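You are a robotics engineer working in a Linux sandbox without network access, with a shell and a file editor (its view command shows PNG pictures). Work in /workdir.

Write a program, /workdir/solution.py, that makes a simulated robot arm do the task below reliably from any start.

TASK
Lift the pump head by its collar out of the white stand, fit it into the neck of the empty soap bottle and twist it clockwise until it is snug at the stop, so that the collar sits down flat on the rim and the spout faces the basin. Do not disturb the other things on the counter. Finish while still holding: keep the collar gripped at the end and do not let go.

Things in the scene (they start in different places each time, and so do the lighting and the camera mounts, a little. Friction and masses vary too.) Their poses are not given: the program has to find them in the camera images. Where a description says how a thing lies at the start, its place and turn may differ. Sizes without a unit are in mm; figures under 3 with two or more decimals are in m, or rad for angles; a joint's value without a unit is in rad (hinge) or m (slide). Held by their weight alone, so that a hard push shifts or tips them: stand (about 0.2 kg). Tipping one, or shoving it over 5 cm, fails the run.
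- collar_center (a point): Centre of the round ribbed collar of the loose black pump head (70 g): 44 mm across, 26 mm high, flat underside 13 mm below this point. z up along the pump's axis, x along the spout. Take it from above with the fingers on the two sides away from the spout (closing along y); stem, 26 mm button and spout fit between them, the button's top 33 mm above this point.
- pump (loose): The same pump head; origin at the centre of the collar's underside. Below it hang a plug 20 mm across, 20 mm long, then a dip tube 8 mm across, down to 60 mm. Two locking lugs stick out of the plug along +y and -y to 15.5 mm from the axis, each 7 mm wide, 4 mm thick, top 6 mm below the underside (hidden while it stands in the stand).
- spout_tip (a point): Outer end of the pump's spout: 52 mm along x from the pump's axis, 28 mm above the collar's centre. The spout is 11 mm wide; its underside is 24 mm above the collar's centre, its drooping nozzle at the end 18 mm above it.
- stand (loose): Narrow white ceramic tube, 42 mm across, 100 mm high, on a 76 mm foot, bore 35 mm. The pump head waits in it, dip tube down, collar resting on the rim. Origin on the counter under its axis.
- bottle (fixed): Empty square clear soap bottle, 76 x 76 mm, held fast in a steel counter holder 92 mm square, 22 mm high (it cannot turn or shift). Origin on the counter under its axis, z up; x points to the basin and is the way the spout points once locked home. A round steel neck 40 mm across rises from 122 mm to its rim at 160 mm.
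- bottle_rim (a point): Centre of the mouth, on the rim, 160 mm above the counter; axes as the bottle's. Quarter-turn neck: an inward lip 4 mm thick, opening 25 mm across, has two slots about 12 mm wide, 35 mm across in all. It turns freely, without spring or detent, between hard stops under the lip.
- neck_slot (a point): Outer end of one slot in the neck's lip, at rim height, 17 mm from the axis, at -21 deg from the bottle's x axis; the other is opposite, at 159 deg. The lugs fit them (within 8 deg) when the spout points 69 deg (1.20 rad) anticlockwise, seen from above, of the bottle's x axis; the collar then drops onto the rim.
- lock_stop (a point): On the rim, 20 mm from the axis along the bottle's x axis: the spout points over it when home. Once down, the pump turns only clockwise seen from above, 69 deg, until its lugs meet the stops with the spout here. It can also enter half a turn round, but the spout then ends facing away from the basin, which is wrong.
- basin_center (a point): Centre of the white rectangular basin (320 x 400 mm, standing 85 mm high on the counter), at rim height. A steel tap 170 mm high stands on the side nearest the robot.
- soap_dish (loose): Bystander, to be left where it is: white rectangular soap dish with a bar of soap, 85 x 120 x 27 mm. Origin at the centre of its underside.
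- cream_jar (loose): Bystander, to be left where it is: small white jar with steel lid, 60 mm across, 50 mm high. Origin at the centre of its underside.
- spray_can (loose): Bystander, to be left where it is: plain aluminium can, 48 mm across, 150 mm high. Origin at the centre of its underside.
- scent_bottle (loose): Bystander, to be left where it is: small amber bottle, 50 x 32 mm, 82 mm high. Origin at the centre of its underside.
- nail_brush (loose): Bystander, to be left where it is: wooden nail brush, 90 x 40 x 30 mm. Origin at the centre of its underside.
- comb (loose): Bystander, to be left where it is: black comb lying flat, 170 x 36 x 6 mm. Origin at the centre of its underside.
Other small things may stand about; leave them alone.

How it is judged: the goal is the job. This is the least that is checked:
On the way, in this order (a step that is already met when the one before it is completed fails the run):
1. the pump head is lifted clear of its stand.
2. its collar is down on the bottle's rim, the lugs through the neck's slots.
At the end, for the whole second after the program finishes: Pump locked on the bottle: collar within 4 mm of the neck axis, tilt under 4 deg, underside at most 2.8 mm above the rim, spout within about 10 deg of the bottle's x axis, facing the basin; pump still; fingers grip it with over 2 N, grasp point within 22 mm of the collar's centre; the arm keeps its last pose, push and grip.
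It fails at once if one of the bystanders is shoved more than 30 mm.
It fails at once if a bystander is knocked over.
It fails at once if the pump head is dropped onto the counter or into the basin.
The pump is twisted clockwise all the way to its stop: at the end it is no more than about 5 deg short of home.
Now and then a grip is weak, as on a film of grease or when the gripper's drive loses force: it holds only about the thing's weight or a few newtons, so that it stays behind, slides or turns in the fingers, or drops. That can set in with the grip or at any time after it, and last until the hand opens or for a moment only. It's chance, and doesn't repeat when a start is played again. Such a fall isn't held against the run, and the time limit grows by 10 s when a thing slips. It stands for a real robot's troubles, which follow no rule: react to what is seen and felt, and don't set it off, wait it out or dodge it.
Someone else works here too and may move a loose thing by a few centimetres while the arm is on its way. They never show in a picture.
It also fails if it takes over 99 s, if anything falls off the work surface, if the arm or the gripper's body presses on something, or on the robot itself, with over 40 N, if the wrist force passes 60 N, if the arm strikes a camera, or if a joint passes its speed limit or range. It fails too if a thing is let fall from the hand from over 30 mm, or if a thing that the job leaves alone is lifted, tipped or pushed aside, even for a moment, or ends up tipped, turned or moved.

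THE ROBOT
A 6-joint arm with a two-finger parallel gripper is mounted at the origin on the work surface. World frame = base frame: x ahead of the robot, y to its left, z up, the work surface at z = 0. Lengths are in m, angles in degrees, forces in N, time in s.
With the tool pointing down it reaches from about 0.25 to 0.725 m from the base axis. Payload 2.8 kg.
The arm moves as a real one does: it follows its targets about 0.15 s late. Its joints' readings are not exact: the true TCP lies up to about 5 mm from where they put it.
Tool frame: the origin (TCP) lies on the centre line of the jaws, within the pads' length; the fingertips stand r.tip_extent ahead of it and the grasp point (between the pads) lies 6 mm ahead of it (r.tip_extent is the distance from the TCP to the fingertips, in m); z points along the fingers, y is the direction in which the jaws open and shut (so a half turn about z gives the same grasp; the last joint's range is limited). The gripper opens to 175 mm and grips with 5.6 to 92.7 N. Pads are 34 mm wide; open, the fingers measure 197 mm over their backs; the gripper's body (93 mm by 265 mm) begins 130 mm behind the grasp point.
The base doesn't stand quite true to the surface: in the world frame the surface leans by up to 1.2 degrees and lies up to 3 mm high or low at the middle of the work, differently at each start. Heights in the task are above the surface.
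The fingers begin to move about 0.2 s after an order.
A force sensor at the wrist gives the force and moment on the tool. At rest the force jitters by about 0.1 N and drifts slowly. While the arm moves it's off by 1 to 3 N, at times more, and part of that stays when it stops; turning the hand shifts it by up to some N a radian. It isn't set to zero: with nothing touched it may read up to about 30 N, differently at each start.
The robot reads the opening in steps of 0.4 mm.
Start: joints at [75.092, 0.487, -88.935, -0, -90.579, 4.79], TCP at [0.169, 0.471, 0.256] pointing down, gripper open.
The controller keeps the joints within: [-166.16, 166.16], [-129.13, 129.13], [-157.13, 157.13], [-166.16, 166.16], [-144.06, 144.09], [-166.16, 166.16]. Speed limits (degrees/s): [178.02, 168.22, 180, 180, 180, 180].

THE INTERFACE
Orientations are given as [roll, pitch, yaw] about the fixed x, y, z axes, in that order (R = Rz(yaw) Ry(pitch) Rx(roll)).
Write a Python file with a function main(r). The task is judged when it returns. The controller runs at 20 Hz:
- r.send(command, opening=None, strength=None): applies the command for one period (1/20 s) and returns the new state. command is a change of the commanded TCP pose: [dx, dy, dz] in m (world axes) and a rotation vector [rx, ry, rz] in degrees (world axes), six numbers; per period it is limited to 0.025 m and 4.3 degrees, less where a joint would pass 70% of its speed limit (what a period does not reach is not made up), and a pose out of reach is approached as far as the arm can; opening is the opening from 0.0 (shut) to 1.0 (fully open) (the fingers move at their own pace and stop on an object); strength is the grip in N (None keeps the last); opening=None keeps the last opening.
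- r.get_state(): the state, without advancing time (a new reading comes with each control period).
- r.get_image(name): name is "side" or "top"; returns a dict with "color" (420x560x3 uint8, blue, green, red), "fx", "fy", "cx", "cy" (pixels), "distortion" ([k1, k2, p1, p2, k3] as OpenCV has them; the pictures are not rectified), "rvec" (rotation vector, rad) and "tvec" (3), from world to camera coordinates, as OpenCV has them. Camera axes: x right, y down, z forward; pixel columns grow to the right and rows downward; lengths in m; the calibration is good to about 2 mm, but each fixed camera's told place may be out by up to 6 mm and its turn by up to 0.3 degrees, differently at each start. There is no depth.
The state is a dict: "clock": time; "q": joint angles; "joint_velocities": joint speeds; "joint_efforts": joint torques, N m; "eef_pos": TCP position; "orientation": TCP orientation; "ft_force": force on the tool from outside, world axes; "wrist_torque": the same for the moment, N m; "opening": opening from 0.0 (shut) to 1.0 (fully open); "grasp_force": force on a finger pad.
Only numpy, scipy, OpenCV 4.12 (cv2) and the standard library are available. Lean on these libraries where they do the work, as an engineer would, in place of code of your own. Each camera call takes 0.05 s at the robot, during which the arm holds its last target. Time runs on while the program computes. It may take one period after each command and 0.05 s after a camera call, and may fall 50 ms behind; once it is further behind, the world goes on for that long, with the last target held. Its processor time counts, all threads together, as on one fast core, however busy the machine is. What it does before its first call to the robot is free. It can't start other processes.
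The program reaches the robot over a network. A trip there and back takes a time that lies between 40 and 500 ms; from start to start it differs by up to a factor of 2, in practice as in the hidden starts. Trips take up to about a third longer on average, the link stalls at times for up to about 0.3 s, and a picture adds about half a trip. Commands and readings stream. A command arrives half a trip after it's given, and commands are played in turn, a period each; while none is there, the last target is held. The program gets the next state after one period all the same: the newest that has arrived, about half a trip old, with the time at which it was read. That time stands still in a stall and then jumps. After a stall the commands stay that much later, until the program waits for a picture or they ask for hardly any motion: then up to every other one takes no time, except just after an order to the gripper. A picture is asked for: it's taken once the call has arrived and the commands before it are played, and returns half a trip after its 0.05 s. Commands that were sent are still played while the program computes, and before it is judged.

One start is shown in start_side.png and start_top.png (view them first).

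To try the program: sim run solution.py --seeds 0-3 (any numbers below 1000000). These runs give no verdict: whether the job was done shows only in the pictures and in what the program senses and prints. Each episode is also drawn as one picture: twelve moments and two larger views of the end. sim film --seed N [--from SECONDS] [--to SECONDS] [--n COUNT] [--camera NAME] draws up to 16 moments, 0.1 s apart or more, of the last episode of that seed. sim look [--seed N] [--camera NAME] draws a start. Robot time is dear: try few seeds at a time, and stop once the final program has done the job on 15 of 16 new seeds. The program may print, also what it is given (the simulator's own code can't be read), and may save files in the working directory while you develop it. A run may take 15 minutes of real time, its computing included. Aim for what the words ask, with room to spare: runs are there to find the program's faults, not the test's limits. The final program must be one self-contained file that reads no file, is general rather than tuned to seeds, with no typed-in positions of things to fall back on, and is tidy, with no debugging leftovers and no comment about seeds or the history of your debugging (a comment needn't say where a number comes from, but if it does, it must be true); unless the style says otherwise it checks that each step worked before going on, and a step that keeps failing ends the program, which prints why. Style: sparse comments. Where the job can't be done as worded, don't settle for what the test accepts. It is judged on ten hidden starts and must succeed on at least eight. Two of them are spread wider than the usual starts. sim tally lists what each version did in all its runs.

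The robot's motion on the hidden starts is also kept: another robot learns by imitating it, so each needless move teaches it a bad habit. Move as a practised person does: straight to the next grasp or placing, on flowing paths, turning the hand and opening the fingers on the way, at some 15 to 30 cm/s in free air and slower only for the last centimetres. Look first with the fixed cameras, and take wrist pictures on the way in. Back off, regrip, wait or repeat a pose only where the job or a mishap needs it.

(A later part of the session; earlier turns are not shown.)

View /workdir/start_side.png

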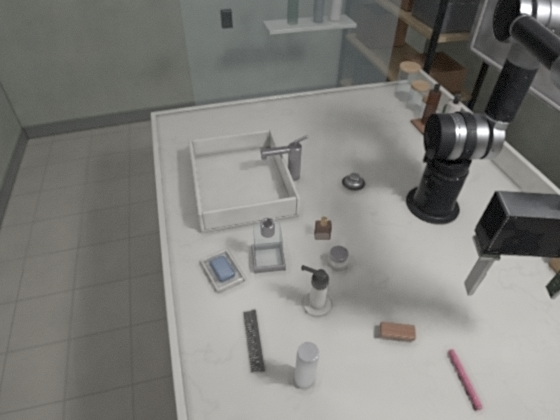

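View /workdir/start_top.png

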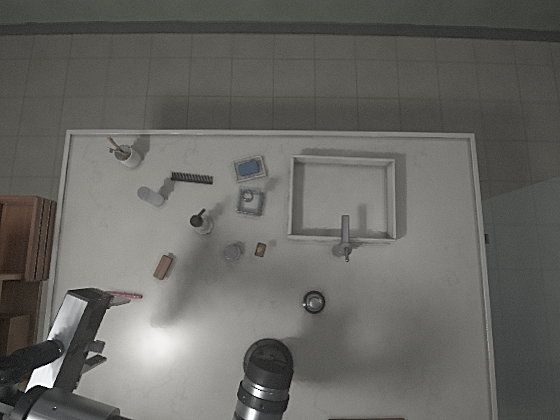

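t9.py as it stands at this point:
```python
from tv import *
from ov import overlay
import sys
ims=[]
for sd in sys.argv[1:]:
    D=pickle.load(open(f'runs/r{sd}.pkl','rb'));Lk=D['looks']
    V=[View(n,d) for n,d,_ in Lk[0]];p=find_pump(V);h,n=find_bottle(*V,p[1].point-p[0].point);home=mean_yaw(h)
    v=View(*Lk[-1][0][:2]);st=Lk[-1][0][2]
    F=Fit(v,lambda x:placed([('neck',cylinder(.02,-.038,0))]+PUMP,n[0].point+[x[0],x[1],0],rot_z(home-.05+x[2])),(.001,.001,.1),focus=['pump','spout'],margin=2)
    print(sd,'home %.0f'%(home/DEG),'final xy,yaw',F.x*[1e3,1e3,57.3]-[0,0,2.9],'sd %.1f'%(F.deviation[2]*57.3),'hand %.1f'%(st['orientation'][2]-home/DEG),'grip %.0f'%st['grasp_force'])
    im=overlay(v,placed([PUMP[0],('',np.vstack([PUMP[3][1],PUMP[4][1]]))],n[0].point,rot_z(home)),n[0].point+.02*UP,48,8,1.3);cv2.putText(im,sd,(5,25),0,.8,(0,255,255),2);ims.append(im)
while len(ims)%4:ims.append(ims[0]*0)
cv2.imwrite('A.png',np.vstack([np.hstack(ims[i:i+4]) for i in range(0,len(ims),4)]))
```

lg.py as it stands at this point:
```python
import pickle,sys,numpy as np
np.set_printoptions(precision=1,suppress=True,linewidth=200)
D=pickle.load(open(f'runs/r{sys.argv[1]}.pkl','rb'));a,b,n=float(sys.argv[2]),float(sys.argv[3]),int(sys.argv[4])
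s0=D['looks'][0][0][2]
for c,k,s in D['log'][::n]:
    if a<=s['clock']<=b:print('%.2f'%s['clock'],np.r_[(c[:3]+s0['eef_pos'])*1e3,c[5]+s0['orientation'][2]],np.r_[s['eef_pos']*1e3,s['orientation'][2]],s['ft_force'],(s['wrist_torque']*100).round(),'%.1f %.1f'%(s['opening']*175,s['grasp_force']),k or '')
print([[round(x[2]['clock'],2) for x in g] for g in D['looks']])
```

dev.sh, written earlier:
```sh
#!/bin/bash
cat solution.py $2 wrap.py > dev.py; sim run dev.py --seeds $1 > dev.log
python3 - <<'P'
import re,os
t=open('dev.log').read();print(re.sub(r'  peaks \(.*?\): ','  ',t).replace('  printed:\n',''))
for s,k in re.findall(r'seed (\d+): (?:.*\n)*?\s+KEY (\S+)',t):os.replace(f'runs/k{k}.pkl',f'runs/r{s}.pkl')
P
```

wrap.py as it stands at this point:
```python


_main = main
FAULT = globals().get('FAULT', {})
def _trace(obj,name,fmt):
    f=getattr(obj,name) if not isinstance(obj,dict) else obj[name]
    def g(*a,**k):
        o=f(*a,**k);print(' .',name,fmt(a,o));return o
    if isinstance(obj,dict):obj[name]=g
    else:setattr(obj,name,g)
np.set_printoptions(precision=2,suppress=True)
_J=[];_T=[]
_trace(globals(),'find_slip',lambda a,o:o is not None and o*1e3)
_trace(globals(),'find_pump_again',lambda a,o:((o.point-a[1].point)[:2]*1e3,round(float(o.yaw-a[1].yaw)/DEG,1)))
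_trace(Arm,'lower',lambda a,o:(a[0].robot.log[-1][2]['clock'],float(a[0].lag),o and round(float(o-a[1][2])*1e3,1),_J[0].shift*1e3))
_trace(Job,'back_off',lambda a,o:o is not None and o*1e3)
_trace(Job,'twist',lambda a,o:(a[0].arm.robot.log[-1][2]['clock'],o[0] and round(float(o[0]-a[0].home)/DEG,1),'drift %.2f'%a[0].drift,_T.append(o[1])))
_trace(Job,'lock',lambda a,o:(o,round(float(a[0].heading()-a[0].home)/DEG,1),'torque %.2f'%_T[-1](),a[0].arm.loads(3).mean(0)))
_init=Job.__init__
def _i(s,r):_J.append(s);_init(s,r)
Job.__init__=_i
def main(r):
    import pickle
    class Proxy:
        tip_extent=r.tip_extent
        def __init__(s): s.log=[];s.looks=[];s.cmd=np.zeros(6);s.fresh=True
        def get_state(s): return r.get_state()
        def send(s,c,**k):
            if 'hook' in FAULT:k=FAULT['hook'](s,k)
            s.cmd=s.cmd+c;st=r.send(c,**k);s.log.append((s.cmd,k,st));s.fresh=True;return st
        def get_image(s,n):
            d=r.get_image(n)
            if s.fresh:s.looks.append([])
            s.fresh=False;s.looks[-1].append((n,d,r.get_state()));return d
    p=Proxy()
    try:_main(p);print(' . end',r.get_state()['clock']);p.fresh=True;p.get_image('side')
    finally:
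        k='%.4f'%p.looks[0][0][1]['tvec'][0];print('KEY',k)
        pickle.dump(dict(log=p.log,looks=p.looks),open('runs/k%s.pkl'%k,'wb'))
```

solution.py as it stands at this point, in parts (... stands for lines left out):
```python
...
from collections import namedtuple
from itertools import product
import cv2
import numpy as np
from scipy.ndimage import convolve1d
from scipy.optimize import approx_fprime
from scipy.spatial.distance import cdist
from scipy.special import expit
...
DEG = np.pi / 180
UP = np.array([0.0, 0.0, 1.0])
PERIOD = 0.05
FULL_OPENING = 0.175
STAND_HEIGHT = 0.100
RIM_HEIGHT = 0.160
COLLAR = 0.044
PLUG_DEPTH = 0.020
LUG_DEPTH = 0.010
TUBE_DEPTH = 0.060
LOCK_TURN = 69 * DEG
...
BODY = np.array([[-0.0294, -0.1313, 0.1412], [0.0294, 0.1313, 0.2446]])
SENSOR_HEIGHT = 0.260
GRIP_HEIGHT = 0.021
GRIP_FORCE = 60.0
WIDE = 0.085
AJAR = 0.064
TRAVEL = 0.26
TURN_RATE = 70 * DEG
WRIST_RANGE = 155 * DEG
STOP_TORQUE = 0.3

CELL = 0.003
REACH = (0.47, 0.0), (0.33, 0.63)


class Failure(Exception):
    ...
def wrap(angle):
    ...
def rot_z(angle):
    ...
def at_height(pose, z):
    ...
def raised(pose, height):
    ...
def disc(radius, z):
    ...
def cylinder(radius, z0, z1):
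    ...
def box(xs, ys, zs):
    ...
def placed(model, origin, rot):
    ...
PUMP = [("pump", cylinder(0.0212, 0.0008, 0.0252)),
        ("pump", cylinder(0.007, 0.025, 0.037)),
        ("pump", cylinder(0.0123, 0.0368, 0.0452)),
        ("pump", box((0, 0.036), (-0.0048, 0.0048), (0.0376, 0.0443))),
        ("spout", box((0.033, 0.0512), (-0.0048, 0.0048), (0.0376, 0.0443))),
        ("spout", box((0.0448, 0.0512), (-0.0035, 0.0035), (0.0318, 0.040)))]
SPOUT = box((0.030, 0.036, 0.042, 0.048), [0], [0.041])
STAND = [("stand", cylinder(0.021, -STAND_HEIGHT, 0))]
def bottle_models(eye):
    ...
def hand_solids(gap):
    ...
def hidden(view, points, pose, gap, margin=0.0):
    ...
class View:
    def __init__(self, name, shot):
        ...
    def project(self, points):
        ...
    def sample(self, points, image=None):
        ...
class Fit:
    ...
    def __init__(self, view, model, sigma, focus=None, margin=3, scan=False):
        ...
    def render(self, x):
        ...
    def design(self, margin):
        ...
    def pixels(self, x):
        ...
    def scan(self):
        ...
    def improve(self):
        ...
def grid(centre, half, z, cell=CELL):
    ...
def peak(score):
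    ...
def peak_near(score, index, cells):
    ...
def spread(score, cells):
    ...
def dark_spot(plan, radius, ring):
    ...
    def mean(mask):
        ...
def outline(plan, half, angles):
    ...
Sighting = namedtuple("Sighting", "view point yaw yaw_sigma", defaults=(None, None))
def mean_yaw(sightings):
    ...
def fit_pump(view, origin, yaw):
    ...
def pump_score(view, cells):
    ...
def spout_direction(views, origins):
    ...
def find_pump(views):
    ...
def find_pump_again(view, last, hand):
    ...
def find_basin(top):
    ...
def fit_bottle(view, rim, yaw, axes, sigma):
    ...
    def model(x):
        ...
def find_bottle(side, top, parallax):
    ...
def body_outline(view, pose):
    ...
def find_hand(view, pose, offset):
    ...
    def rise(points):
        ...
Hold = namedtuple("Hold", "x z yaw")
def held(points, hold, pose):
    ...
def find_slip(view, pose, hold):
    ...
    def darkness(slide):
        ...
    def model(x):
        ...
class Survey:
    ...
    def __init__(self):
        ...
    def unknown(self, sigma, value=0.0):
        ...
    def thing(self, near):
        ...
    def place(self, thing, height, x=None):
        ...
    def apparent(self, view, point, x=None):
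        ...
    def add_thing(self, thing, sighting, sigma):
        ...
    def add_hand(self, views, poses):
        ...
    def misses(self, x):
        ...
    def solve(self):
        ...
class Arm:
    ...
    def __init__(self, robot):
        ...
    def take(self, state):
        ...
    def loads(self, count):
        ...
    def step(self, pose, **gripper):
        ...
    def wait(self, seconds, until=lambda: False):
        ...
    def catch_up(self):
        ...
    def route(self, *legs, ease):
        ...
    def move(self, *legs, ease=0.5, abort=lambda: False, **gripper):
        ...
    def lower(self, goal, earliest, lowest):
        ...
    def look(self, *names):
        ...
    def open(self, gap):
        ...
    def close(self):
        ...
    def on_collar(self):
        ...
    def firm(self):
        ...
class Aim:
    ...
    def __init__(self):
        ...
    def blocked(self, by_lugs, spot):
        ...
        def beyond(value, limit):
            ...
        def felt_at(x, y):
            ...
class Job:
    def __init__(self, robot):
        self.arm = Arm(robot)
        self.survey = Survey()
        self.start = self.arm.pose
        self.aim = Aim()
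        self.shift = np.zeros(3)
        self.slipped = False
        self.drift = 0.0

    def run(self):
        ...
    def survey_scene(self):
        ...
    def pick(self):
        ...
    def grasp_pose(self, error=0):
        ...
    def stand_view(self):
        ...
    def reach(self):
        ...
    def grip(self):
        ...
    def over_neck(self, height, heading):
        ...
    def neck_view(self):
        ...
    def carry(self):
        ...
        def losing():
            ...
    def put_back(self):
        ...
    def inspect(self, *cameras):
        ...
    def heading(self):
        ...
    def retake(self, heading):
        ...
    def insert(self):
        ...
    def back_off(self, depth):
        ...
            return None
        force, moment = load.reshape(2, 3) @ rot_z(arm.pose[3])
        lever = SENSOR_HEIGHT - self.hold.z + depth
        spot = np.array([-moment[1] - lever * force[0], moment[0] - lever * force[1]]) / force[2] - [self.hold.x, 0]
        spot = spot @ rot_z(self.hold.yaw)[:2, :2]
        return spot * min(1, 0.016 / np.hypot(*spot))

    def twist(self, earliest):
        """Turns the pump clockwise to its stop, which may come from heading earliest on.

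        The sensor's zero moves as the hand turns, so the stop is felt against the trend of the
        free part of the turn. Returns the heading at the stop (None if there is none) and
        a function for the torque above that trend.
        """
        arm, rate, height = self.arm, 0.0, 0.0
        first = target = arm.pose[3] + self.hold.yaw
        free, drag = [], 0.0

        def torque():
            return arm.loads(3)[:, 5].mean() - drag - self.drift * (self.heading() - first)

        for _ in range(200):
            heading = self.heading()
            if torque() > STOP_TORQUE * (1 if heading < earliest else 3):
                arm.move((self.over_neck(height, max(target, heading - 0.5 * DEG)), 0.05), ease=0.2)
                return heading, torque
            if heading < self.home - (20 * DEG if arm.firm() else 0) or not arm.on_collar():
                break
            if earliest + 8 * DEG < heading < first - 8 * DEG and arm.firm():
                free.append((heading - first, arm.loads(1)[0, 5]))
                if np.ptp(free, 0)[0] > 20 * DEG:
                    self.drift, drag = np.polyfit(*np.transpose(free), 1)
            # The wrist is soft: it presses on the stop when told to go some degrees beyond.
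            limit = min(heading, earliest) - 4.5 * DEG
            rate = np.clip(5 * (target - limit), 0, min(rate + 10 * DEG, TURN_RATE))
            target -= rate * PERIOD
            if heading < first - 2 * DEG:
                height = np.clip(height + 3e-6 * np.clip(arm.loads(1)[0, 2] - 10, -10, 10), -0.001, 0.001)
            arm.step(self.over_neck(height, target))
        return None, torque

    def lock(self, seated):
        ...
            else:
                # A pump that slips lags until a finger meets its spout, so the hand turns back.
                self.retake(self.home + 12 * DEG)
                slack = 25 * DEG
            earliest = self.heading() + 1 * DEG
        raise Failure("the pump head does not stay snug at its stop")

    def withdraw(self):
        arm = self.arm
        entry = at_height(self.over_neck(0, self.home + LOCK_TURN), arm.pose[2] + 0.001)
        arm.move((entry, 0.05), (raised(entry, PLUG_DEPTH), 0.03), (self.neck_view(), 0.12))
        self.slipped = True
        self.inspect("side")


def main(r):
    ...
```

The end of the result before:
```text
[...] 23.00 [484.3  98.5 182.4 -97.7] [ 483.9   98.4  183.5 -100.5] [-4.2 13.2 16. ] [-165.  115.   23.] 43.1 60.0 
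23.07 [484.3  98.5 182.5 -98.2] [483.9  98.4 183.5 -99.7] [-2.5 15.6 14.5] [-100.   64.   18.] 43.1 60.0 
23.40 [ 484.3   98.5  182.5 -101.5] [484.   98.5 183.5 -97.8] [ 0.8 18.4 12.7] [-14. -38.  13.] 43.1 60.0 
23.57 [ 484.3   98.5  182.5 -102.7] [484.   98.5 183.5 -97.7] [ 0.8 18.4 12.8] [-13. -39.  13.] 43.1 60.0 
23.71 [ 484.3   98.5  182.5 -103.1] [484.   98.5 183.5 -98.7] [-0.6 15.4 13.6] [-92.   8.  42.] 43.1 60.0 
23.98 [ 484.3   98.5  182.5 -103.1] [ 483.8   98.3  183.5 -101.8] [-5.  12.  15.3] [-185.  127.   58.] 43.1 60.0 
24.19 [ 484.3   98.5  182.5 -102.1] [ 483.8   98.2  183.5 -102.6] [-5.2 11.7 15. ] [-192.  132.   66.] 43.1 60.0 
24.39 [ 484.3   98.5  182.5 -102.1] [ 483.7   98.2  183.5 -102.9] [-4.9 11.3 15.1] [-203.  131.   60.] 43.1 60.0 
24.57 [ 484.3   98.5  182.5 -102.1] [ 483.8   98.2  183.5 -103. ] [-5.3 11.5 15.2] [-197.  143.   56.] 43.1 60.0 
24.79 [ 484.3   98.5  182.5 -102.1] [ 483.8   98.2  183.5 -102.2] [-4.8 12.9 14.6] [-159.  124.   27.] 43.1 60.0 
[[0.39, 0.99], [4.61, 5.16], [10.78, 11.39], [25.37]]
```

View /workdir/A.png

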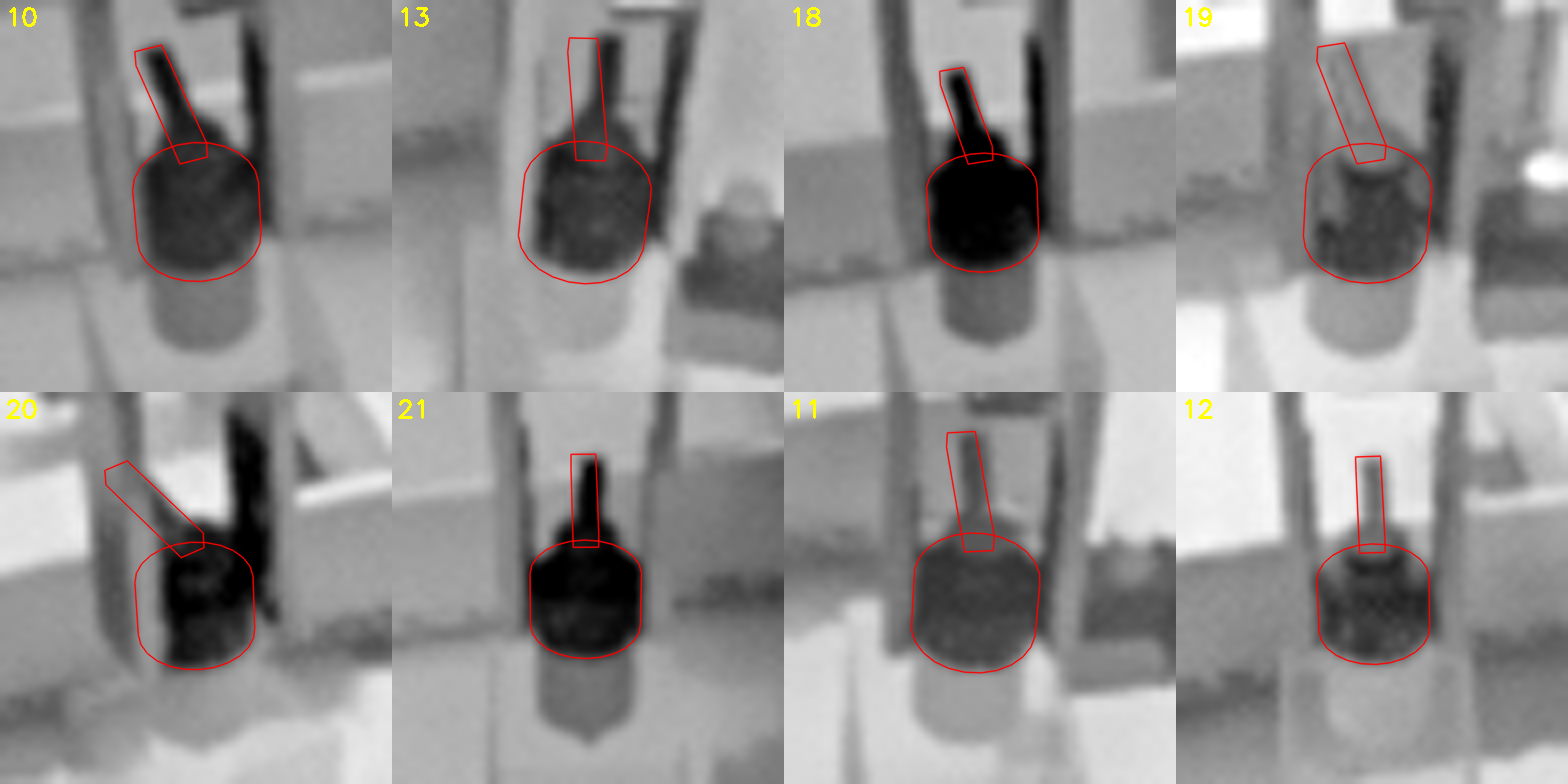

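```bash
cd /workdir; python3 - <<'E'
s=open('solution.py').read()
def rep(a,b):
    global s
    assert a in s,a
    s=s.replace(a,b)
def cut(a,b,new):
    global s
    i=s.index(a);j=s.index(b,i) if b else len(s);s=s[:i]+new+s[j:]
rep("STOP_TORQUE = 0.3","STOP_TORQUE = 0.24")
rep("        self.drift = 0.0\n","")
cut("    def twist(self","    def withdraw",'''    def twist(self, earliest, lead):
        """Turns the pump clockwise to its stop, which may come from heading earliest on.

        From there the command stays within lead of the readings. Returns the heading at
        the stop, or None if none is felt.
        """
        arm, rate, height = self.arm, 0.0, 0.0
        first = target = arm.pose[3] + self.hold.yaw
        trail = []
        for _ in range(300):
            heading, load = self.heading(), arm.loads(3).mean(0)
            trail.append((heading, load[5]))
            # The sensor's zero moves as the hand turns, so only a steep rise counts.
            before = next((torque for h, torque in reversed(trail) if h > heading + 6 * DEG), trail[0][1])
            if load[5] - before > STOP_TORQUE * (1 if heading < earliest else 4):
                arm.move((self.over_neck(height, max(target, heading - 0.5 * DEG)), 0.05), ease=0.2)
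                return heading
            if heading < self.home - (20 * DEG if arm.firm() else 0) or not arm.on_collar():
                break
            limit = min(heading, earliest) - lead
            rate = np.clip(5 * (target - limit), 0, min(rate + 10 * DEG, TURN_RATE))
            target -= rate * PERIOD
            if heading < first - 2 * DEG:
                height = np.clip(height + 3e-6 * np.clip(load[2] - 10, -10, 10), -0.001, 0.001)
            arm.step(self.over_neck(height, target))
        return None

    def lock(self, seated):
        """Twists the pump home with a firm grip; False if the lugs prove not to be under the lip."""
        arm = self.arm
        stop, slack = self.twist(self.home + 1 * DEG, 4.5 * DEG), 10 * DEG
        for _ in range(3):
            arm.catch_up()
            if arm.firm() and (stop is not None or not seated):
                return stop is not None and stop < self.home + slack
            # A pump that slips lags until a finger meets its spout, so the hand turns back.
            self.retake(self.home + 10 * DEG)
            stop, slack = self.twist(self.heading() + 1 * DEG, 3 * DEG), 25 * DEG
        raise Failure("the pump head does not come to its stop")

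''')
open('solution.py','w').write(s)
s=open('wrap.py').read()
s=s.replace("o[0] and round(float(o[0]-a[0].home)/DEG,1),'drift %.2f'%a[0].drift,_T.append(o[1]))","o and round(float(o-a[0].home)/DEG,1))").replace("'torque %.2f'%_T[-1](),","")
open('wrap.py','w').write(s)
E
(cat fbase.py; echo "offset([0,.005,0]);FAULT={'hook':weak_when(lambda j:len(j.arm.robot.looks)==3)}") > f5.py
./dev.sh 13-13 f3.py | grep -v drawn; ./dev.sh 4-4 f4.py | grep -v drawn;  ./dev.sh 6-6 f5.py | grep -v drawn; python3 t9.py 13 4 6
```

View /workdir/A.png

```text
seed 13: ran (25.53 s, 0.86 s of it while the program computed)
  {'wrist_N': 26.83, 'joint_speed': 0.39}
     . find_pump_again (array([-0.45, -0.42]), -0.1)
     . find_slip [-0.81  0.06]
     . lower (16.4917, 0.5, 1.4, array([0., 0., 0.]))
     ! weak 17.0917
     . twist (18.3083, None)
    renewing the grip
     . twist (22.75, 6.9)
     . lock (np.True_, 5.5, array([-3.72, -2.92,  9.41, -0.83,  1.14,  0.1 ]))
    the pump head is locked on the bottle
     . end 23.3667
    KEY 0.5266
1 run

seed 4: ran (30.88 s, 0.79 s of it while the program computed)
  {'wrist_N': 27.24, 'joint_speed': 0.39}
     . find_pump_again (array([0.04, 0.15]), 0.3)
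     . find_slip [-0.02 -6.66]
    the pump head has slid in the fingers
     . lower (16.3833, 0.65, 18.6, array([0., 0., 0.]))
     . back_off [-9.47 -3.68]
    the plug landed on the lip
     . lower (23.1583, 0.65, -0.1, array([2.82, 0.86, 0.  ]))
    renewing the grip
     . twist (27.7417, -1.4)
     . lock (np.True_, -2.0, array([-2.6 , -5.05,  9.44, -1.46,  0.8 ,  0.62]))
    the pump head is locked on the bottle
     . end 28.5167
    KEY 0.5078
1 run

seed 6: ran (21.2 s, 0.81 s of it while the program computed)
  {'wrist_N': 17.67, 'joint_speed': 0.39}
     . find_pump_again (array([0.04, 0.29]), -0.3)
     . find_slip [-0.26  0.36]
     ! weak 10.8833
     . lower (14.1667, 0.5, 19.2, array([0., 0., 0.]))
    renewing the grip
     . twist (18.575, -1.3)
     . lock (np.True_, -2.0, array([ -0.7 , -11.15,   6.78,  -3.15,  -0.18,   0.39]))
    the pump head is locked on the bottle
     . end 19.175
    KEY 0.5155
1 run

13 home -105 final xy,yaw [-2.  -0.8 -3.3] sd 0.9 hand 6.3 grip 60
4 home -104 final xy,yaw [ 1.3  0.7 -0.4] sd 0.7 hand -1.9 grip 60
6 home -96 final xy,yaw [0.1 1.1 5.6] sd 0.8 hand -1.8 grip 60
```

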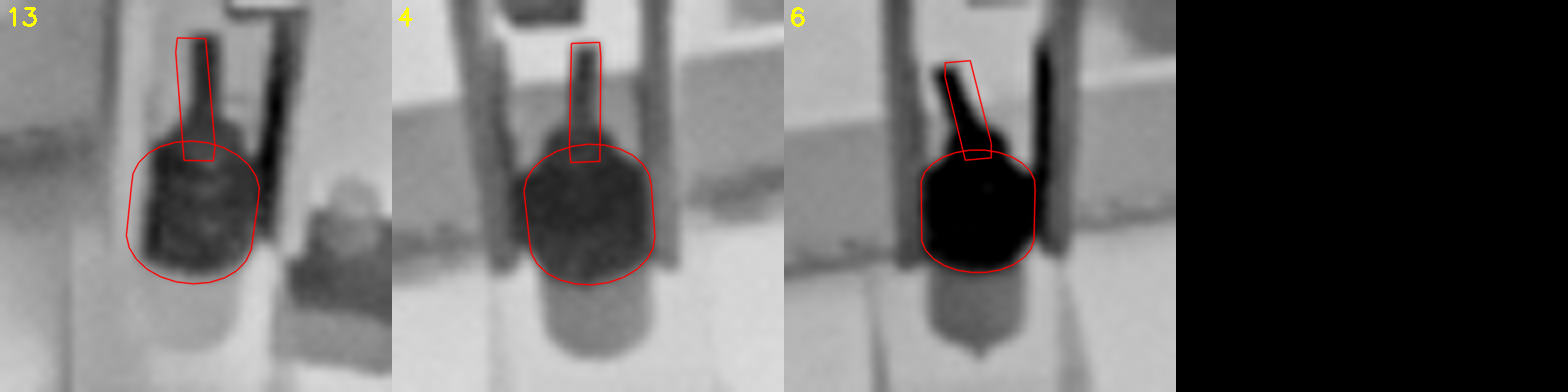

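```bash
cd /workdir; python3 - <<'E'
s=open('solution.py').read()
def rep(a,b):
    global s
    assert a in s,a
    s=s.replace(a,b)
rep('''            if heading < first - 2 * DEG:
                height = np.clip(height + 3e-6 * np.clip(load[2] - 10, -10, 10), -0.001, 0.001)
            arm.step(self.over_neck(height, target))
''','''            # Give way to side loads, so that both lugs meet their stops, and keep a light push.
            give[:2] += 1e-5 * load[:2] * max(1 - 3 / np.hypot(*load[:2]), 0)
            if heading < first - 2 * DEG:
                give[2] += 3e-6 * np.clip(load[2] - 10, -10, 10)
            give[:] = np.clip(give, -MOST_GIVE, MOST_GIVE)
            arm.step(self.over_neck(0, target) + give)
''')
rep("arm, rate, height = self.arm, 0.0, 0.0","arm, rate, give = self.arm, 0.0, np.zeros(4)")
rep("self.over_neck(height, max(target, heading - 0.5 * DEG)), 0.05)","self.over_neck(0, max(target, heading - 0.5 * DEG)) + give, 0.05)")
rep("STOP_TORQUE = 0.24\n","STOP_TORQUE = 0.24\nMOST_GIVE = np.array([0.0025, 0.0025, 0.001, 0])\n")
open('solution.py','w').write(s)
E
./dev.sh 6-6 f5.py | grep -v drawn; python3 t9.py 6; python3 lg.py 6 15 20 3 | cut -c1-140; cat solution.py | head -420
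```

```text
seed 6: ran (21.12 s, 0.78 s of it while the program computed)
  {'wrist_N': 23.05, 'joint_speed': 0.39}
     . find_pump_again (array([0.04, 0.26]), -0.2)
     . find_slip [-0.08  0.22]
     ! weak 10.8667
     . lower (14.15, 0.5, 19.3, array([0., 0., 0.]))
    renewing the grip
     . twist (18.4917, 0.9)
     . lock (np.True_, 0.1, array([ -2.28, -11.83,  13.55,  -3.3 ,   0.26,   1.07]))
    the pump head is locked on the bottle
     . end 19.0583
    KEY 0.5155
1 run

6 home -96 final xy,yaw [-0.1  0.  -4.6] sd 0.9 hand 0.6 grip 60
15.07 [ 559.6 -116.4  194.3  -26.6] [ 559.9 -116.2  202.8  -26.5] [-4.1 10.2  1.4] [ 25.  17. -38.] 64.1 0.1 
15.24 [ 559.4 -116.3  184.7  -26.6] [ 559.9 -116.2  202.9  -26.6] [-4.2 10.2  1.3] [ 22.  17. -40.] 64.1 0.1 
15.40 [ 559.4 -116.3  182.3  -26.6] [ 559.9 -116.2  202.9  -26.6] [-4.  10.2  1.4] [ 20.  16. -39.] 64.1 0.1 
15.53 [ 559.4 -116.3  182.3  -26.6] [ 559.9 -116.2  201.5  -26.6] [-4.4  9.7  2.9] [ 12.  19. -40.] 64.1 0.2 
15.70 [ 559.4 -116.3  182.3  -26.6] [ 559.5 -116.2  190.8  -26.6] [-4.3 10.6  1.2] [ 20.  16. -40.] 64.1 0.1 
15.83 [ 559.4 -116.3  182.3  -26.6] [ 558.9 -115.9  184.3  -26.6] [-4.3  9.5  0.8] [ 15.  19. -39.] 64.1 0.2 
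16.00 [ 559.4 -116.3  182.3  -26.6] [ 559.5 -115.8  183.1  -26.5] [-4.  10.1  1.3] [ 25.  16. -40.] 63.7 0.0 
16.14 [ 559.4 -116.3  182.3  -26.6] [ 558.8 -118.4  183.4  -26.5] [-10.7  -0.7   9.5] [-273.  189.  -43.] 43.1 60.0 
16.30 [ 559.4 -116.3  182.3  -26.6] [ 558.8 -118.4  183.4  -26.5] [-10.7  -1.2  10.6] [-298.  201.  -44.] 43.1 60.0 
16.45 [ 559.3 -116.5  182.3  -28.1] [ 558.9 -118.4  183.4  -26.5] [-10.7  -1.2  10.7] [-299.  200.  -43.] 43.1 60.0 
16.59 [ 559.1 -116.7  182.3  -34.1] [ 558.9 -118.4  183.4  -26.5] [-10.7  -1.2  10.6] [-298.  201.  -43.] 43.1 60.0 
16.75 [ 559.  -117.   182.3  -44.1] [ 558.9 -118.4  183.5  -26.5] [-10.7  -1.2  10.7] [-297.  201.  -42.] 43.1 60.0 
16.90 [ 558.8 -117.2  182.3  -54.6] [ 558.8 -118.3  183.4  -27.6] [-13.3   2.2  12.6] [-205.  275.  -32.] 43.1 59.9 
17.02 [ 558.6 -117.4  182.3  -65.1] [ 558.8 -118.2  183.4  -31.2] [-13.6   1.6  12. ] [-193.  268.  -33.] 43.1 59.9 
17.05 [ 558.4 -117.6  182.3  -75.6] [ 558.8 -118.2  183.4  -32.3] [-13.4   1.9  12.1] [-190.  265.  -33.] 43.1 59.9 
17.34 [ 558.2 -117.8  182.3  -86.1] [ 558.9 -117.8  183.4  -49.9] [-9.   3.6 11.6] [-162.  126.  -35.] 43.1 59.9 
17.49 [ 558.1 -117.9  182.3  -93.6] [ 559.1 -117.7  183.4  -55.1] [-6.1  3.6 11.2] [-155.   80.  -29.] 43.1 59.9 
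17.65 [ 558.1 -118.   182.3  -96.7] [ 559.6 -117.5  183.3  -64.1] [-5.6  4.2 11.3] [-131.   25.  -28.] 43.1 59.9 
17.78 [ 558.1 -118.1  182.3  -98.1] [ 559.9 -117.5  183.3  -73.1] [-4.3  4.7 13.4] [-118.    2.  -24.] 43.1 59.9 
17.94 [ 558.1 -118.3  182.4  -98.6] [ 559.8 -118.2  183.3  -83.9] [-5.7 -6.2 14.3] [-416.   33.    5.] 43.1 59.9 
18.10 [ 558.  -118.6  182.4  -98.9] [ 559.5 -119.6  183.3  -92. ] [-5.9 -9.  15. ] [-491.   43.   47.] 43.1 59.9 
18.25 [ 558.  -118.8  182.4  -98.7] [ 559.6 -119.7  183.3  -95.6] [-6.3 -8.8 14.9] [-493.   40.  156.] 43.1 59.9 
18.38 [ 558.  -118.8  182.4  -95.6] [ 559.6 -119.8  183.3  -97.1] [-6.2 -8.7 14.7] [-498.   37.  178.] 43.1 59.9 
18.55 [ 558.  -118.8  182.4  -95.2] [ 559.6 -119.8  183.3  -98. ] [-5.7 -7.9 14.5] [-477.   31.  180.] 43.1 59.9 
18.70 [ 558.  -118.8  182.4  -95.2] [ 559.6 -119.9  183.3  -98.3] [-5.3 -4.7 14. ] [-390.   14.  178.] 43.1 59.9 
18.80 [ 558.  -118.8  182.4  -95.2] [ 559.6 -119.9  183.3  -98.3] [-5.2 -4.1 13.9] [-375.   12.  160.] 43.1 59.9 
19.00 [ 558.  -118.8  182.4  -95.2] [ 559.6 -119.9  183.3  -95.9] [-6.5 -2.1 14.9] [-307.   40.   63.] 43.1 59.9 
[[0.38, 0.91], [5.08, 5.61], [11.47, 12.03], [19.62]]
"""Lift the pump head out of its stand, fit it into the soap bottle and twist it home."""
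from collections import namedtuple
from itertools import product

import cv2
import numpy as np
from scipy.ndimage import convolve1d
from scipy.optimize import approx_fprime
from scipy.spatial.distance import cdist
from scipy.special import expit

cv2.setNumThreads(1)

DEG = np.pi / 180
UP = np.array([0.0, 0.0, 1.0])
PERIOD = 0.05
FULL_OPENING = 0.175

STAND_HEIGHT = 0.100
RIM_HEIGHT = 0.160
COLLAR = 0.044
PLUG_DEPTH = 0.020
LUG_DEPTH = 0.010
TUBE_DEPTH = 0.060
LOCK_TURN = 69 * DEG

# The hand's frame has its origin at the TCP, z up and the jaws along y.
BODY = np.array([[-0.0294, -0.1313, 0.1412], [0.0294, 0.1313, 0.2446]])
SENSOR_HEIGHT = 0.260
GRIP_HEIGHT = 0.021
GRIP_FORCE = 60.0
WIDE = 0.085
AJAR = 0.064
TRAVEL = 0.26
TURN_RATE = 70 * DEG
WRIST_RANGE = 155 * DEG
STOP_TORQUE = 0.24
MOST_GIVE = np.array([0.0025, 0.0025, 0.001, 0])

CELL = 0.003
REACH = (0.47, 0.0), (0.33, 0.63)


class Failure(Exception):
    pass


def wrap(angle):
    return (angle + np.pi) % (2 * np.pi) - np.pi


def rot_z(angle):
    c, s = np.cos(angle), np.sin(angle)
    return np.array([[c, -s, 0], [s, c, 0], [0, 0, 1]])


def at_height(pose, z):
    """A pose of the hand is [x, y, z, yaw], with the fingers pointing down."""
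    return np.r_[pose[:2], z, pose[3]]


def raised(pose, height):
    return at_height(pose, pose[2] + height)


# ---------------------------------------------------------------- shapes
# A model is a far-to-near list of (face name, corners of a convex solid).

def disc(radius, z):
    a = np.linspace(0, 2 * np.pi, 24, endpoint=False)
    return np.c_[radius * np.cos(a), radius * np.sin(a), np.full(len(a), z)]


def cylinder(radius, z0, z1):
    return np.vstack([disc(radius, z0), disc(radius, z1)])


def box(xs, ys, zs):
    return np.array(list(product(xs, ys, zs)), float)


def placed(model, origin, rot):
    return [(name, corners @ rot.T + origin) for name, corners in model]


# The black pump looks about 0.8 mm smaller all round than it is.
PUMP = [("pump", cylinder(0.0212, 0.0008, 0.0252)),
        ("pump", cylinder(0.007, 0.025, 0.037)),
        ("pump", cylinder(0.0123, 0.0368, 0.0452)),
        ("pump", box((0, 0.036), (-0.0048, 0.0048), (0.0376, 0.0443))),
        ("spout", box((0.033, 0.0512), (-0.0048, 0.0048), (0.0376, 0.0443))),
        ("spout", box((0.0448, 0.0512), (-0.0035, 0.0035), (0.0318, 0.040)))]
SPOUT = box((0.030, 0.036, 0.042, 0.048), [0], [0.041])
STAND = [("stand", cylinder(0.021, -STAND_HEIGHT, 0))]


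def bottle_models(eye):
    """Holder and neck, origin at the rim, for a camera at eye in that frame."""
    base, top, shoulder = -RIM_HEIGHT, 0.022 - RIM_HEIGHT, -0.038
    walls, tops, glass = [], [], []
    for k in range(4):
        turn = rot_z(k * np.pi / 2)
        x = 0.046 if eye @ turn[:, 0] > 0.043 else 0.039
        walls.append((f"wall{k}", box([x], (-x, x), (base, top)) @ turn.T))
        tops.append(("top", box((0.039, 0.046), (-0.046, 0.046), [top]) @ turn.T))
        glass.append((f"glass{k}", box([0.038], (-0.038, 0.038), (top, shoulder)) @ turn.T))
    floor = [("floor", box((-0.039, 0.039), (-0.039, 0.039), [top]))]
    slots = box((-0.017, 0.017), (-0.006, 0.006), [0]) @ rot_z(LOCK_TURN - np.pi / 2).T
    neck = [("neck", cylinder(0.020, shoulder, 0)), ("rim", disc(0.020, 0)),
            ("mouth", disc(0.0125, 0)), ("mouth", slots), ("bore", disc(0.017, shoulder))]
    return floor + walls + tops + glass, neck


def hand_solids(gap):
    """Corners (low, high) of the finger on -y, the finger on +y and the body."""
    finger = np.array([[-0.017, gap / 2, -0.017], [0.017, gap / 2 + 0.012, BODY[0, 2]]])
    return [np.sort(finger * [1, -1, 1], 0), finger, BODY]


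def hidden(view, points, pose, gap, margin=0.0):
    """Which of the points the hand hides from the camera."""
    axes = rot_z(pose[3])
    start = (points - pose[:3]) @ axes
    ray = (view.eye - pose[:3]) @ axes - start
    hit = np.zeros(points.shape[:-1], bool)
    for low, high in hand_solids(gap):
        a, b = (low - margin - start) / ray, (high + margin - start) / ray
        hit |= np.maximum(np.minimum(a, b).max(-1), 0) < np.maximum(a, b).min(-1)
    return hit


# ---------------------------------------------------------------- pictures

class View:
    def __init__(self, name, shot):
        self.name = name
        self.rot = cv2.Rodrigues(np.asarray(shot["rvec"], float))[0]
        self.eye = -self.rot.T @ np.ravel(shot["tvec"])
        self.focal = np.array([shot["fx"], shot["fy"]])
        self.centre = np.array([shot["cx"], shot["cy"]])
        self.distortion = np.ravel(shot["distortion"])
        grey = cv2.cvtColor(shot["color"], cv2.COLOR_BGR2GRAY).astype(np.float32)
        self.grey = cv2.GaussianBlur(grey, (0, 0), 0.6)
        self.log = np.log(grey + 10)

    def project(self, points):
        # cv2.projectPoints always builds a Jacobian, too slow for whole grids.
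        cam = (points - self.eye) @ self.rot.T
        x, y = cam[..., 0] / cam[..., 2], cam[..., 1] / cam[..., 2]
        k1, k2, p1, p2, k3 = self.distortion
        r2 = x * x + y * y
        radial = 1 + r2 * (k1 + r2 * (k2 + r2 * k3))
        u = x * radial + 2 * p1 * x * y + p2 * (r2 + 2 * x * x)
        v = y * radial + 2 * p2 * x * y + p1 * (r2 + 2 * y * y)
        return np.stack([u, v], -1) * self.focal + self.centre

    def sample(self, points, image=None):
        image = self.log if image is None else image
        pixels = self.project(points).astype(np.float32)
        return cv2.remap(image, pixels, None, cv2.INTER_CUBIC, borderMode=cv2.BORDER_REPLICATE)


class Fit:
    """Fits a model's parameters to a picture, each face taking whatever smooth shade suits it.

    Only pixels near the faces named in focus count. sigma is how far each parameter is
    expected to lie from zero; x is the result and deviation its uncertainty.
    """

    def __init__(self, view, model, sigma, focus=None, margin=3, scan=False):
        self.view, self.model, self.sigma = view, model, np.array(sigma)
        self.x = np.zeros(len(sigma))
        parts = model(self.x)
        self.names = list(dict.fromkeys(["ground"] + [name for name, _ in parts]))
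        focus = focus or self.names[1:]
        self.focus = [self.names.index(name) for name in focus]
        self.margin = margin
        pixels = view.project(np.vstack([c for name, c in parts if name in focus]))
        self.low = np.maximum(pixels.min(0).astype(int) - margin - 7, 0)
        high = np.minimum(pixels.max(0).astype(int) + margin + 8, view.grey.shape[::-1])
        if (high - self.low).min() < 8:
            raise Failure("the thing to be measured is out of the picture")
        self.patch = view.grey[self.low[1]:high[1], self.low[0]:high[0]]
        if scan:
            self.scan()
        for _ in range(12):
            if self.improve() < 0.05:
                break

    def render(self, x):
        """The share of each pixel that each face covers."""
        layers = np.zeros(self.patch.shape + (len(self.names),), np.float32)
        layers[..., 0] = 1
        for name, corners in self.model(x):
            hull = cv2.convexHull((self.view.project(corners) - self.low).astype(np.float32))[:, 0]
            u0, v0 = np.maximum(hull.min(0).astype(int) - 1, 0)
            u1, v1 = np.minimum(hull.max(0).astype(int) + 3, self.patch.shape[::-1])
            if len(hull) < 3 or u1 <= u0 or v1 <= v0:
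                continue
            edge = np.roll(hull, -1, 0) - hull
            normal = edge[:, ::-1] * np.float32([1, -1]) / (np.hypot(*edge.T)[:, None] + 1e-9)
            us = np.arange(u0, u1, dtype=np.float32) * normal[:, :1] - (normal * hull).sum(1)[:, None]
            vs = np.arange(v0, v1, dtype=np.float32) * normal[:, 1:]
            cover = np.clip(0.5 - (us[:, None, :] + vs[:, :, None]).max(0), 0, 1)
            window = layers[v0:v1, u0:u1]
            if name == "bore":
                cover *= window[..., self.names.index("mouth")]
            elif not name.startswith("glass"):
                window *= 1 - cover[..., None]
            window[..., self.names.index(name)] += cover
        return cv2.GaussianBlur(layers, (5, 5), 0.65)

    def design(self, margin):
        """The pixels in use, their face shares, and the linear model of their shades."""
        layers = self.render(self.x)
        used = spread(layers[..., self.focus].sum(2), margin) > 0.4
        if used.sum() < 30:
            raise Failure("the thing to be measured is hidden")
        cover = layers[used]
        mass = cover.sum(0) + 1e-3
        dv, du = ((c[:, None] - c @ cover / mass) / 10 for c in np.nonzero(used))
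        terms = np.stack([np.ones_like(du), du, dv, du * du, dv * dv, du * dv], 1)
        ridge = np.diag(np.repeat([1e-3, 0.5, 0.5, 3, 3, 3], len(self.names)))
        return used, cover, terms, (terms * cover[:, None]).reshape(len(cover), -1), ridge

    def pixels(self, x):
        return self.view.project(np.vstack([corners for _, corners in self.model(x)]))

    def scan(self):
        """Tries the shifts of the first two parameters within 2.5 sigma, keeping the best."""
        used, _, _, basis, ridge = self.design(self.margin + 2)
        moves = grid((0, 0), 2.5 * self.sigma[:2], 0, 0.0015)[..., :2].reshape(-1, 2)
        rates = [(self.pixels(self.x + d) - self.pixels(self.x)).mean(0) / 0.001 for d in 0.001 * np.eye(len(self.x))[:2]]
        pixels = (np.argwhere(used)[:, None, ::-1] + self.low + moves @ rates).astype(np.float32)
        seen = cv2.remap(self.view.grey, pixels, None, cv2.INTER_CUBIC, borderMode=cv2.BORDER_REPLICATE)
        error = seen - basis @ np.linalg.solve(basis.T @ basis + ridge, basis.T @ seen)
        cost = np.log1p((error / 4) ** 2).sum(0) / 10 + ((moves / self.sigma[:2]) ** 2).sum(1)
        self.x[:2] += moves[cost.argmin()]

    def improve(self):
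        """One robust Gauss-Newton step; returns its size in pixels."""
        used, cover, terms, basis, ridge = self.design(self.margin)
        seen = self.patch[used]
        weight = np.ones(len(seen))
        for _ in range(3):
            weighted = basis.T * weight
            gram = weighted @ basis + ridge
            shades = np.linalg.solve(gram, weighted @ seen)
            error = seen - basis @ shades
            noise = 1.5 * np.median(abs(error)) + 1
            weight = 1 / (1 + (error / (2.5 * noise)) ** 2)
        paint = (terms * shades.reshape(6, -1)).sum(1)
        steps = np.minimum(self.sigma / 20, 0.01)
        jac = np.stack([((self.render(self.x + d)[used] - cover) * paint).sum(1) for d in np.diag(steps)], 1) / steps
        jac -= basis @ np.linalg.solve(gram, weighted @ jac)
        weight /= (3 * noise) ** 2
        cov = np.linalg.inv(jac.T * weight @ jac + np.diag(self.sigma ** -2))
        self.deviation = np.sqrt(np.diag(cov))
        move = cov @ (jac.T * weight @ error - self.x / self.sigma ** 2)
        size = abs(self.pixels(self.x + move) - self.pixels(self.x)).max()
        self.x += move * min(1.3, 1.5 / (size + 1e-9))
        return size


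def grid(centre, half, z, cell=CELL):
    xs, ys = (c + np.arange(-h, h + 1e-9, cell) for c, h in zip(centre, half))
    x, y = np.meshgrid(xs, ys, indexing="ij")
    return np.dstack([x, y, np.full_like(x, z)])


def peak(score):
    return np.unravel_index(score.argmax(), score.shape)


def peak_near(score, index, cells):
    i, j = np.indices(score.shape)
    return peak(np.where(np.hypot(i - index[0], j - index[1]) <= cells + 0.5, score, -np.inf))


def spread(score, cells):
    return cv2.dilate(score, cv2.getStructuringElement(cv2.MORPH_ELLIPSE, (2 * cells + 1,) * 2))


def dark_spot(plan, radius, ring):
    """How much darker a disc is than most of the ring around it, for each centre."""
    y, x = np.mgrid[-14:15, -14:15] * CELL
    r, sector = np.hypot(x, y), np.arctan2(y, x) // (np.pi / 3) % 6

    def mean(mask):
        return cv2.filter2D(plan, -1, (mask / mask.sum()).astype(np.float32))

    around = np.sort([mean((r >= ring[0]) & (r < ring[1]) & (sector == k)) for k in range(6)], 0)
    return around[1:3].mean(0) - mean(r < radius)


def outline(plan, half, angles):
    """Edge strength around a rectangle (half sides in cells) and its best angle, for each centre."""
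    plan = cv2.GaussianBlur(plan, (0, 0), 0.7)
    size, shape = int(np.hypot(*plan.shape)), plan.shape[::-1]
    best, turn = np.zeros_like(plan), np.zeros_like(plan)
    for angle in angles:
        warp = cv2.getRotationMatrix2D((shape[0] / 2, shape[1] / 2), -angle / DEG, 1)
        warp[:, 2] += (size - np.array(shape)) / 2
        turned = cv2.warpAffine(plan, warp, (size, size), borderMode=cv2.BORDER_REPLICATE)
        slopes = [abs(cv2.Sobel(turned, -1, axis, 1 - axis, scale=1 / 8)) for axis in (0, 1)]
        score = 1
        for axis in (0, 1):
            length = 2 * half[1 - axis] - 3
            edge = np.clip((slopes[axis] - slopes[1 - axis]) / 0.04, 0, 1)
            edge = cv2.dilate(edge, np.ones((1, 3) if axis else (3, 1), np.uint8))
            edge = cv2.blur(edge, (1, length) if axis else (length, 1))
            score = score * np.roll(edge, half[axis], axis) * np.roll(edge, -half[axis], axis)
        score = cv2.warpAffine(np.maximum(score, 0) ** 0.25, warp, shape, flags=cv2.WARP_INVERSE_MAP | cv2.INTER_LINEAR)
        turn[score > best] = angle
        best = np.maximum(best, score)
    return best, turn


# point lies on the camera's ray to the thing; yaw_sigma is the uncertainty of yaw.
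Sighting = namedtuple("Sighting", "view point yaw yaw_sigma", defaults=(None, None))


def mean_yaw(sightings):
    return np.angle(sum(np.exp(1j * s.yaw) / s.yaw_sigma ** 2 for s in sightings))


def fit_pump(view, origin, yaw):
    fit = Fit(view, lambda x: placed(STAND + PUMP, origin + [x[0], x[1], 0], rot_z(yaw + x[2])),
              (0.01, 0.01, 0.2), focus=["pump", "spout"])
    return Sighting(view, origin + [*fit.x[:2], 0], yaw + fit.x[2], fit.deviation[2])


def pump_score(view, cells):
    return dark_spot(view.sample(cells + 0.016 * UP), 0.018, (0.030, 0.040))


def spout_direction(views, origins):
    yaws = np.arange(-180, 180, 4) * DEG
    spouts = np.array([SPOUT @ rot_z(yaw).T for yaw in yaws])
    shade = sum(view.sample(spouts + origin).mean(1) for view, origin in zip(views, origins))
    return yaws[(4 * shade - np.roll(shade, 5) - np.roll(shade, -5)).argmin()]


def find_pump(views):
    """The pump head upright in its stand, as each view has it."""
    cells = grid(*REACH, STAND_HEIGHT)
    scores = [pump_score(view, cells) for view in views]
    both = np.sqrt(np.prod([np.maximum(spread(score, 5), 0) for score in scores], 0))
    if both.max() < 0.25:
        raise Failure("the pump head is not to be seen in its stand")
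    origins = [cells[peak_near(score, peak(both), 5)] for score in scores]
    yaw = spout_direction(views, origins)
    return [fit_pump(view, origin, yaw) for view, origin in zip(views, origins)]


def find_pump_again(view, last, hand):
    """The pump head near its last sighting by the same camera, the hand now being close by."""
    cells = grid(last.point[:2], (0.12, 0.12), STAND_HEIGHT)
    distance = np.linalg.norm(cells - last.point, axis=2)
    others = np.maximum(pump_score(last.view, cells), 0) * (distance > 0.025)
    score = (pump_score(view, cells) - others) * (distance < 0.08)
    score[hidden(view, cells + 0.016 * UP, hand, WIDE, 0.008)] = 0
    if score.max() < 0.2:
        raise Failure("the pump head is no longer in its stand")
    origin = cells[peak(score)]
    return fit_pump(view, origin, last.yaw if distance[peak(score)] < 0.005 else spout_direction([view], [origin]))


def find_basin(top):
    cells = grid((0.3, 0), (0.7, 0.9), 0.085, 0.008)
    score, _ = outline(top.sample(cells), (19, 24), np.arange(0, 180, 5) * DEG)
    if score.max() < 0.4:
        raise Failure("the basin is not to be seen")
    return cells[peak(score)]


def fit_bottle(view, rim, yaw, axes, sigma):
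    """Sightings of the holder and the rim, sought within sigma of rim along the two axes."""
    holder, neck = bottle_models(rot_z(-yaw) @ (view.eye - rim))

    def model(x):
        origin, rot = rim + axes @ x[:2], rot_z(yaw + x[2])
        return placed(holder, origin, rot) + placed(neck, origin + [x[3], x[4], 0], rot)

    fit = Fit(view, model, (*sigma, 0.2, 0.0015, 0.0015), margin=2, scan=True)
    origin = rim + axes @ fit.x[:2]
    return (Sighting(view, origin - (RIM_HEIGHT - 0.015) * UP, yaw + fit.x[2], fit.deviation[2]),
            Sighting(view, origin + [*fit.x[3:], 0]))


def find_bottle(side, top, parallax):
    """The holder and the rim as each view has them; parallax is roughly how the views differ."""
    cells = grid(*REACH, 0.018)
    found = [outline(v.sample(cells), (14, 14), np.arange(0, 90, 9) * DEG) for v in (side, top)]
    mouth = dark_spot(side.sample(grid(*REACH, RIM_HEIGHT)), 0.011, (0.016, 0.028))
    in_side = found[0][0] * np.sqrt(np.clip(spread(mouth, 3) / 0.25, 0, 1))
    both = spread(in_side, 2) * spread(found[1][0], 5)
    if both.max() < 0.25:
        raise Failure("the bottle is not to be seen")
    index = peak_near(in_side, peak(both), 2)
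    spots = index, peak_near(found[1][0], index, 5)
    square = np.angle(sum(np.exp(4j * turn[spot]) for (_, turn), spot in zip(found, spots))) / 4
    to_basin = find_basin(top) - cells[index]
    bearing = np.arctan2(to_basin[1], to_basin[0])
    yaw = bearing + wrap(4 * (square - bearing)) / 4
    holder, rim = fit_bottle(side, np.r_[cells[index][:2], RIM_HEIGHT], yaw, np.eye(3, 2), (0.005, 0.005))
    # An error in height moves the side view's answer along its line of sight.
    ray = rim.point - side.eye
    axes = rot_z(np.arctan2(ray[1], ray[0]))[:, :2]
    return zip((holder, rim), fit_bottle(top, rim.point + parallax, holder.yaw, axes, (0.007, 0.0024)))


def body_outline(view, pose):
    """Short pieces of the outline of the gripper's body, as rows of points."""
    corners = box(*BODY.T) @ rot_z(pose[3]).T + pose[:3]
    hull = corners[cv2.convexHull(view.project(corners).astype(np.float32), returnPoints=False)[:, 0]]
    pieces = []
    for start, end in zip(hull, np.roll(hull, -1, 0)):
        count = int(np.linalg.norm(view.project(end) - view.project(start)) / 10)
        pieces.extend(np.linspace(start, end, 8 * count + 2)[1:-1].reshape(count, 8, 3))
```

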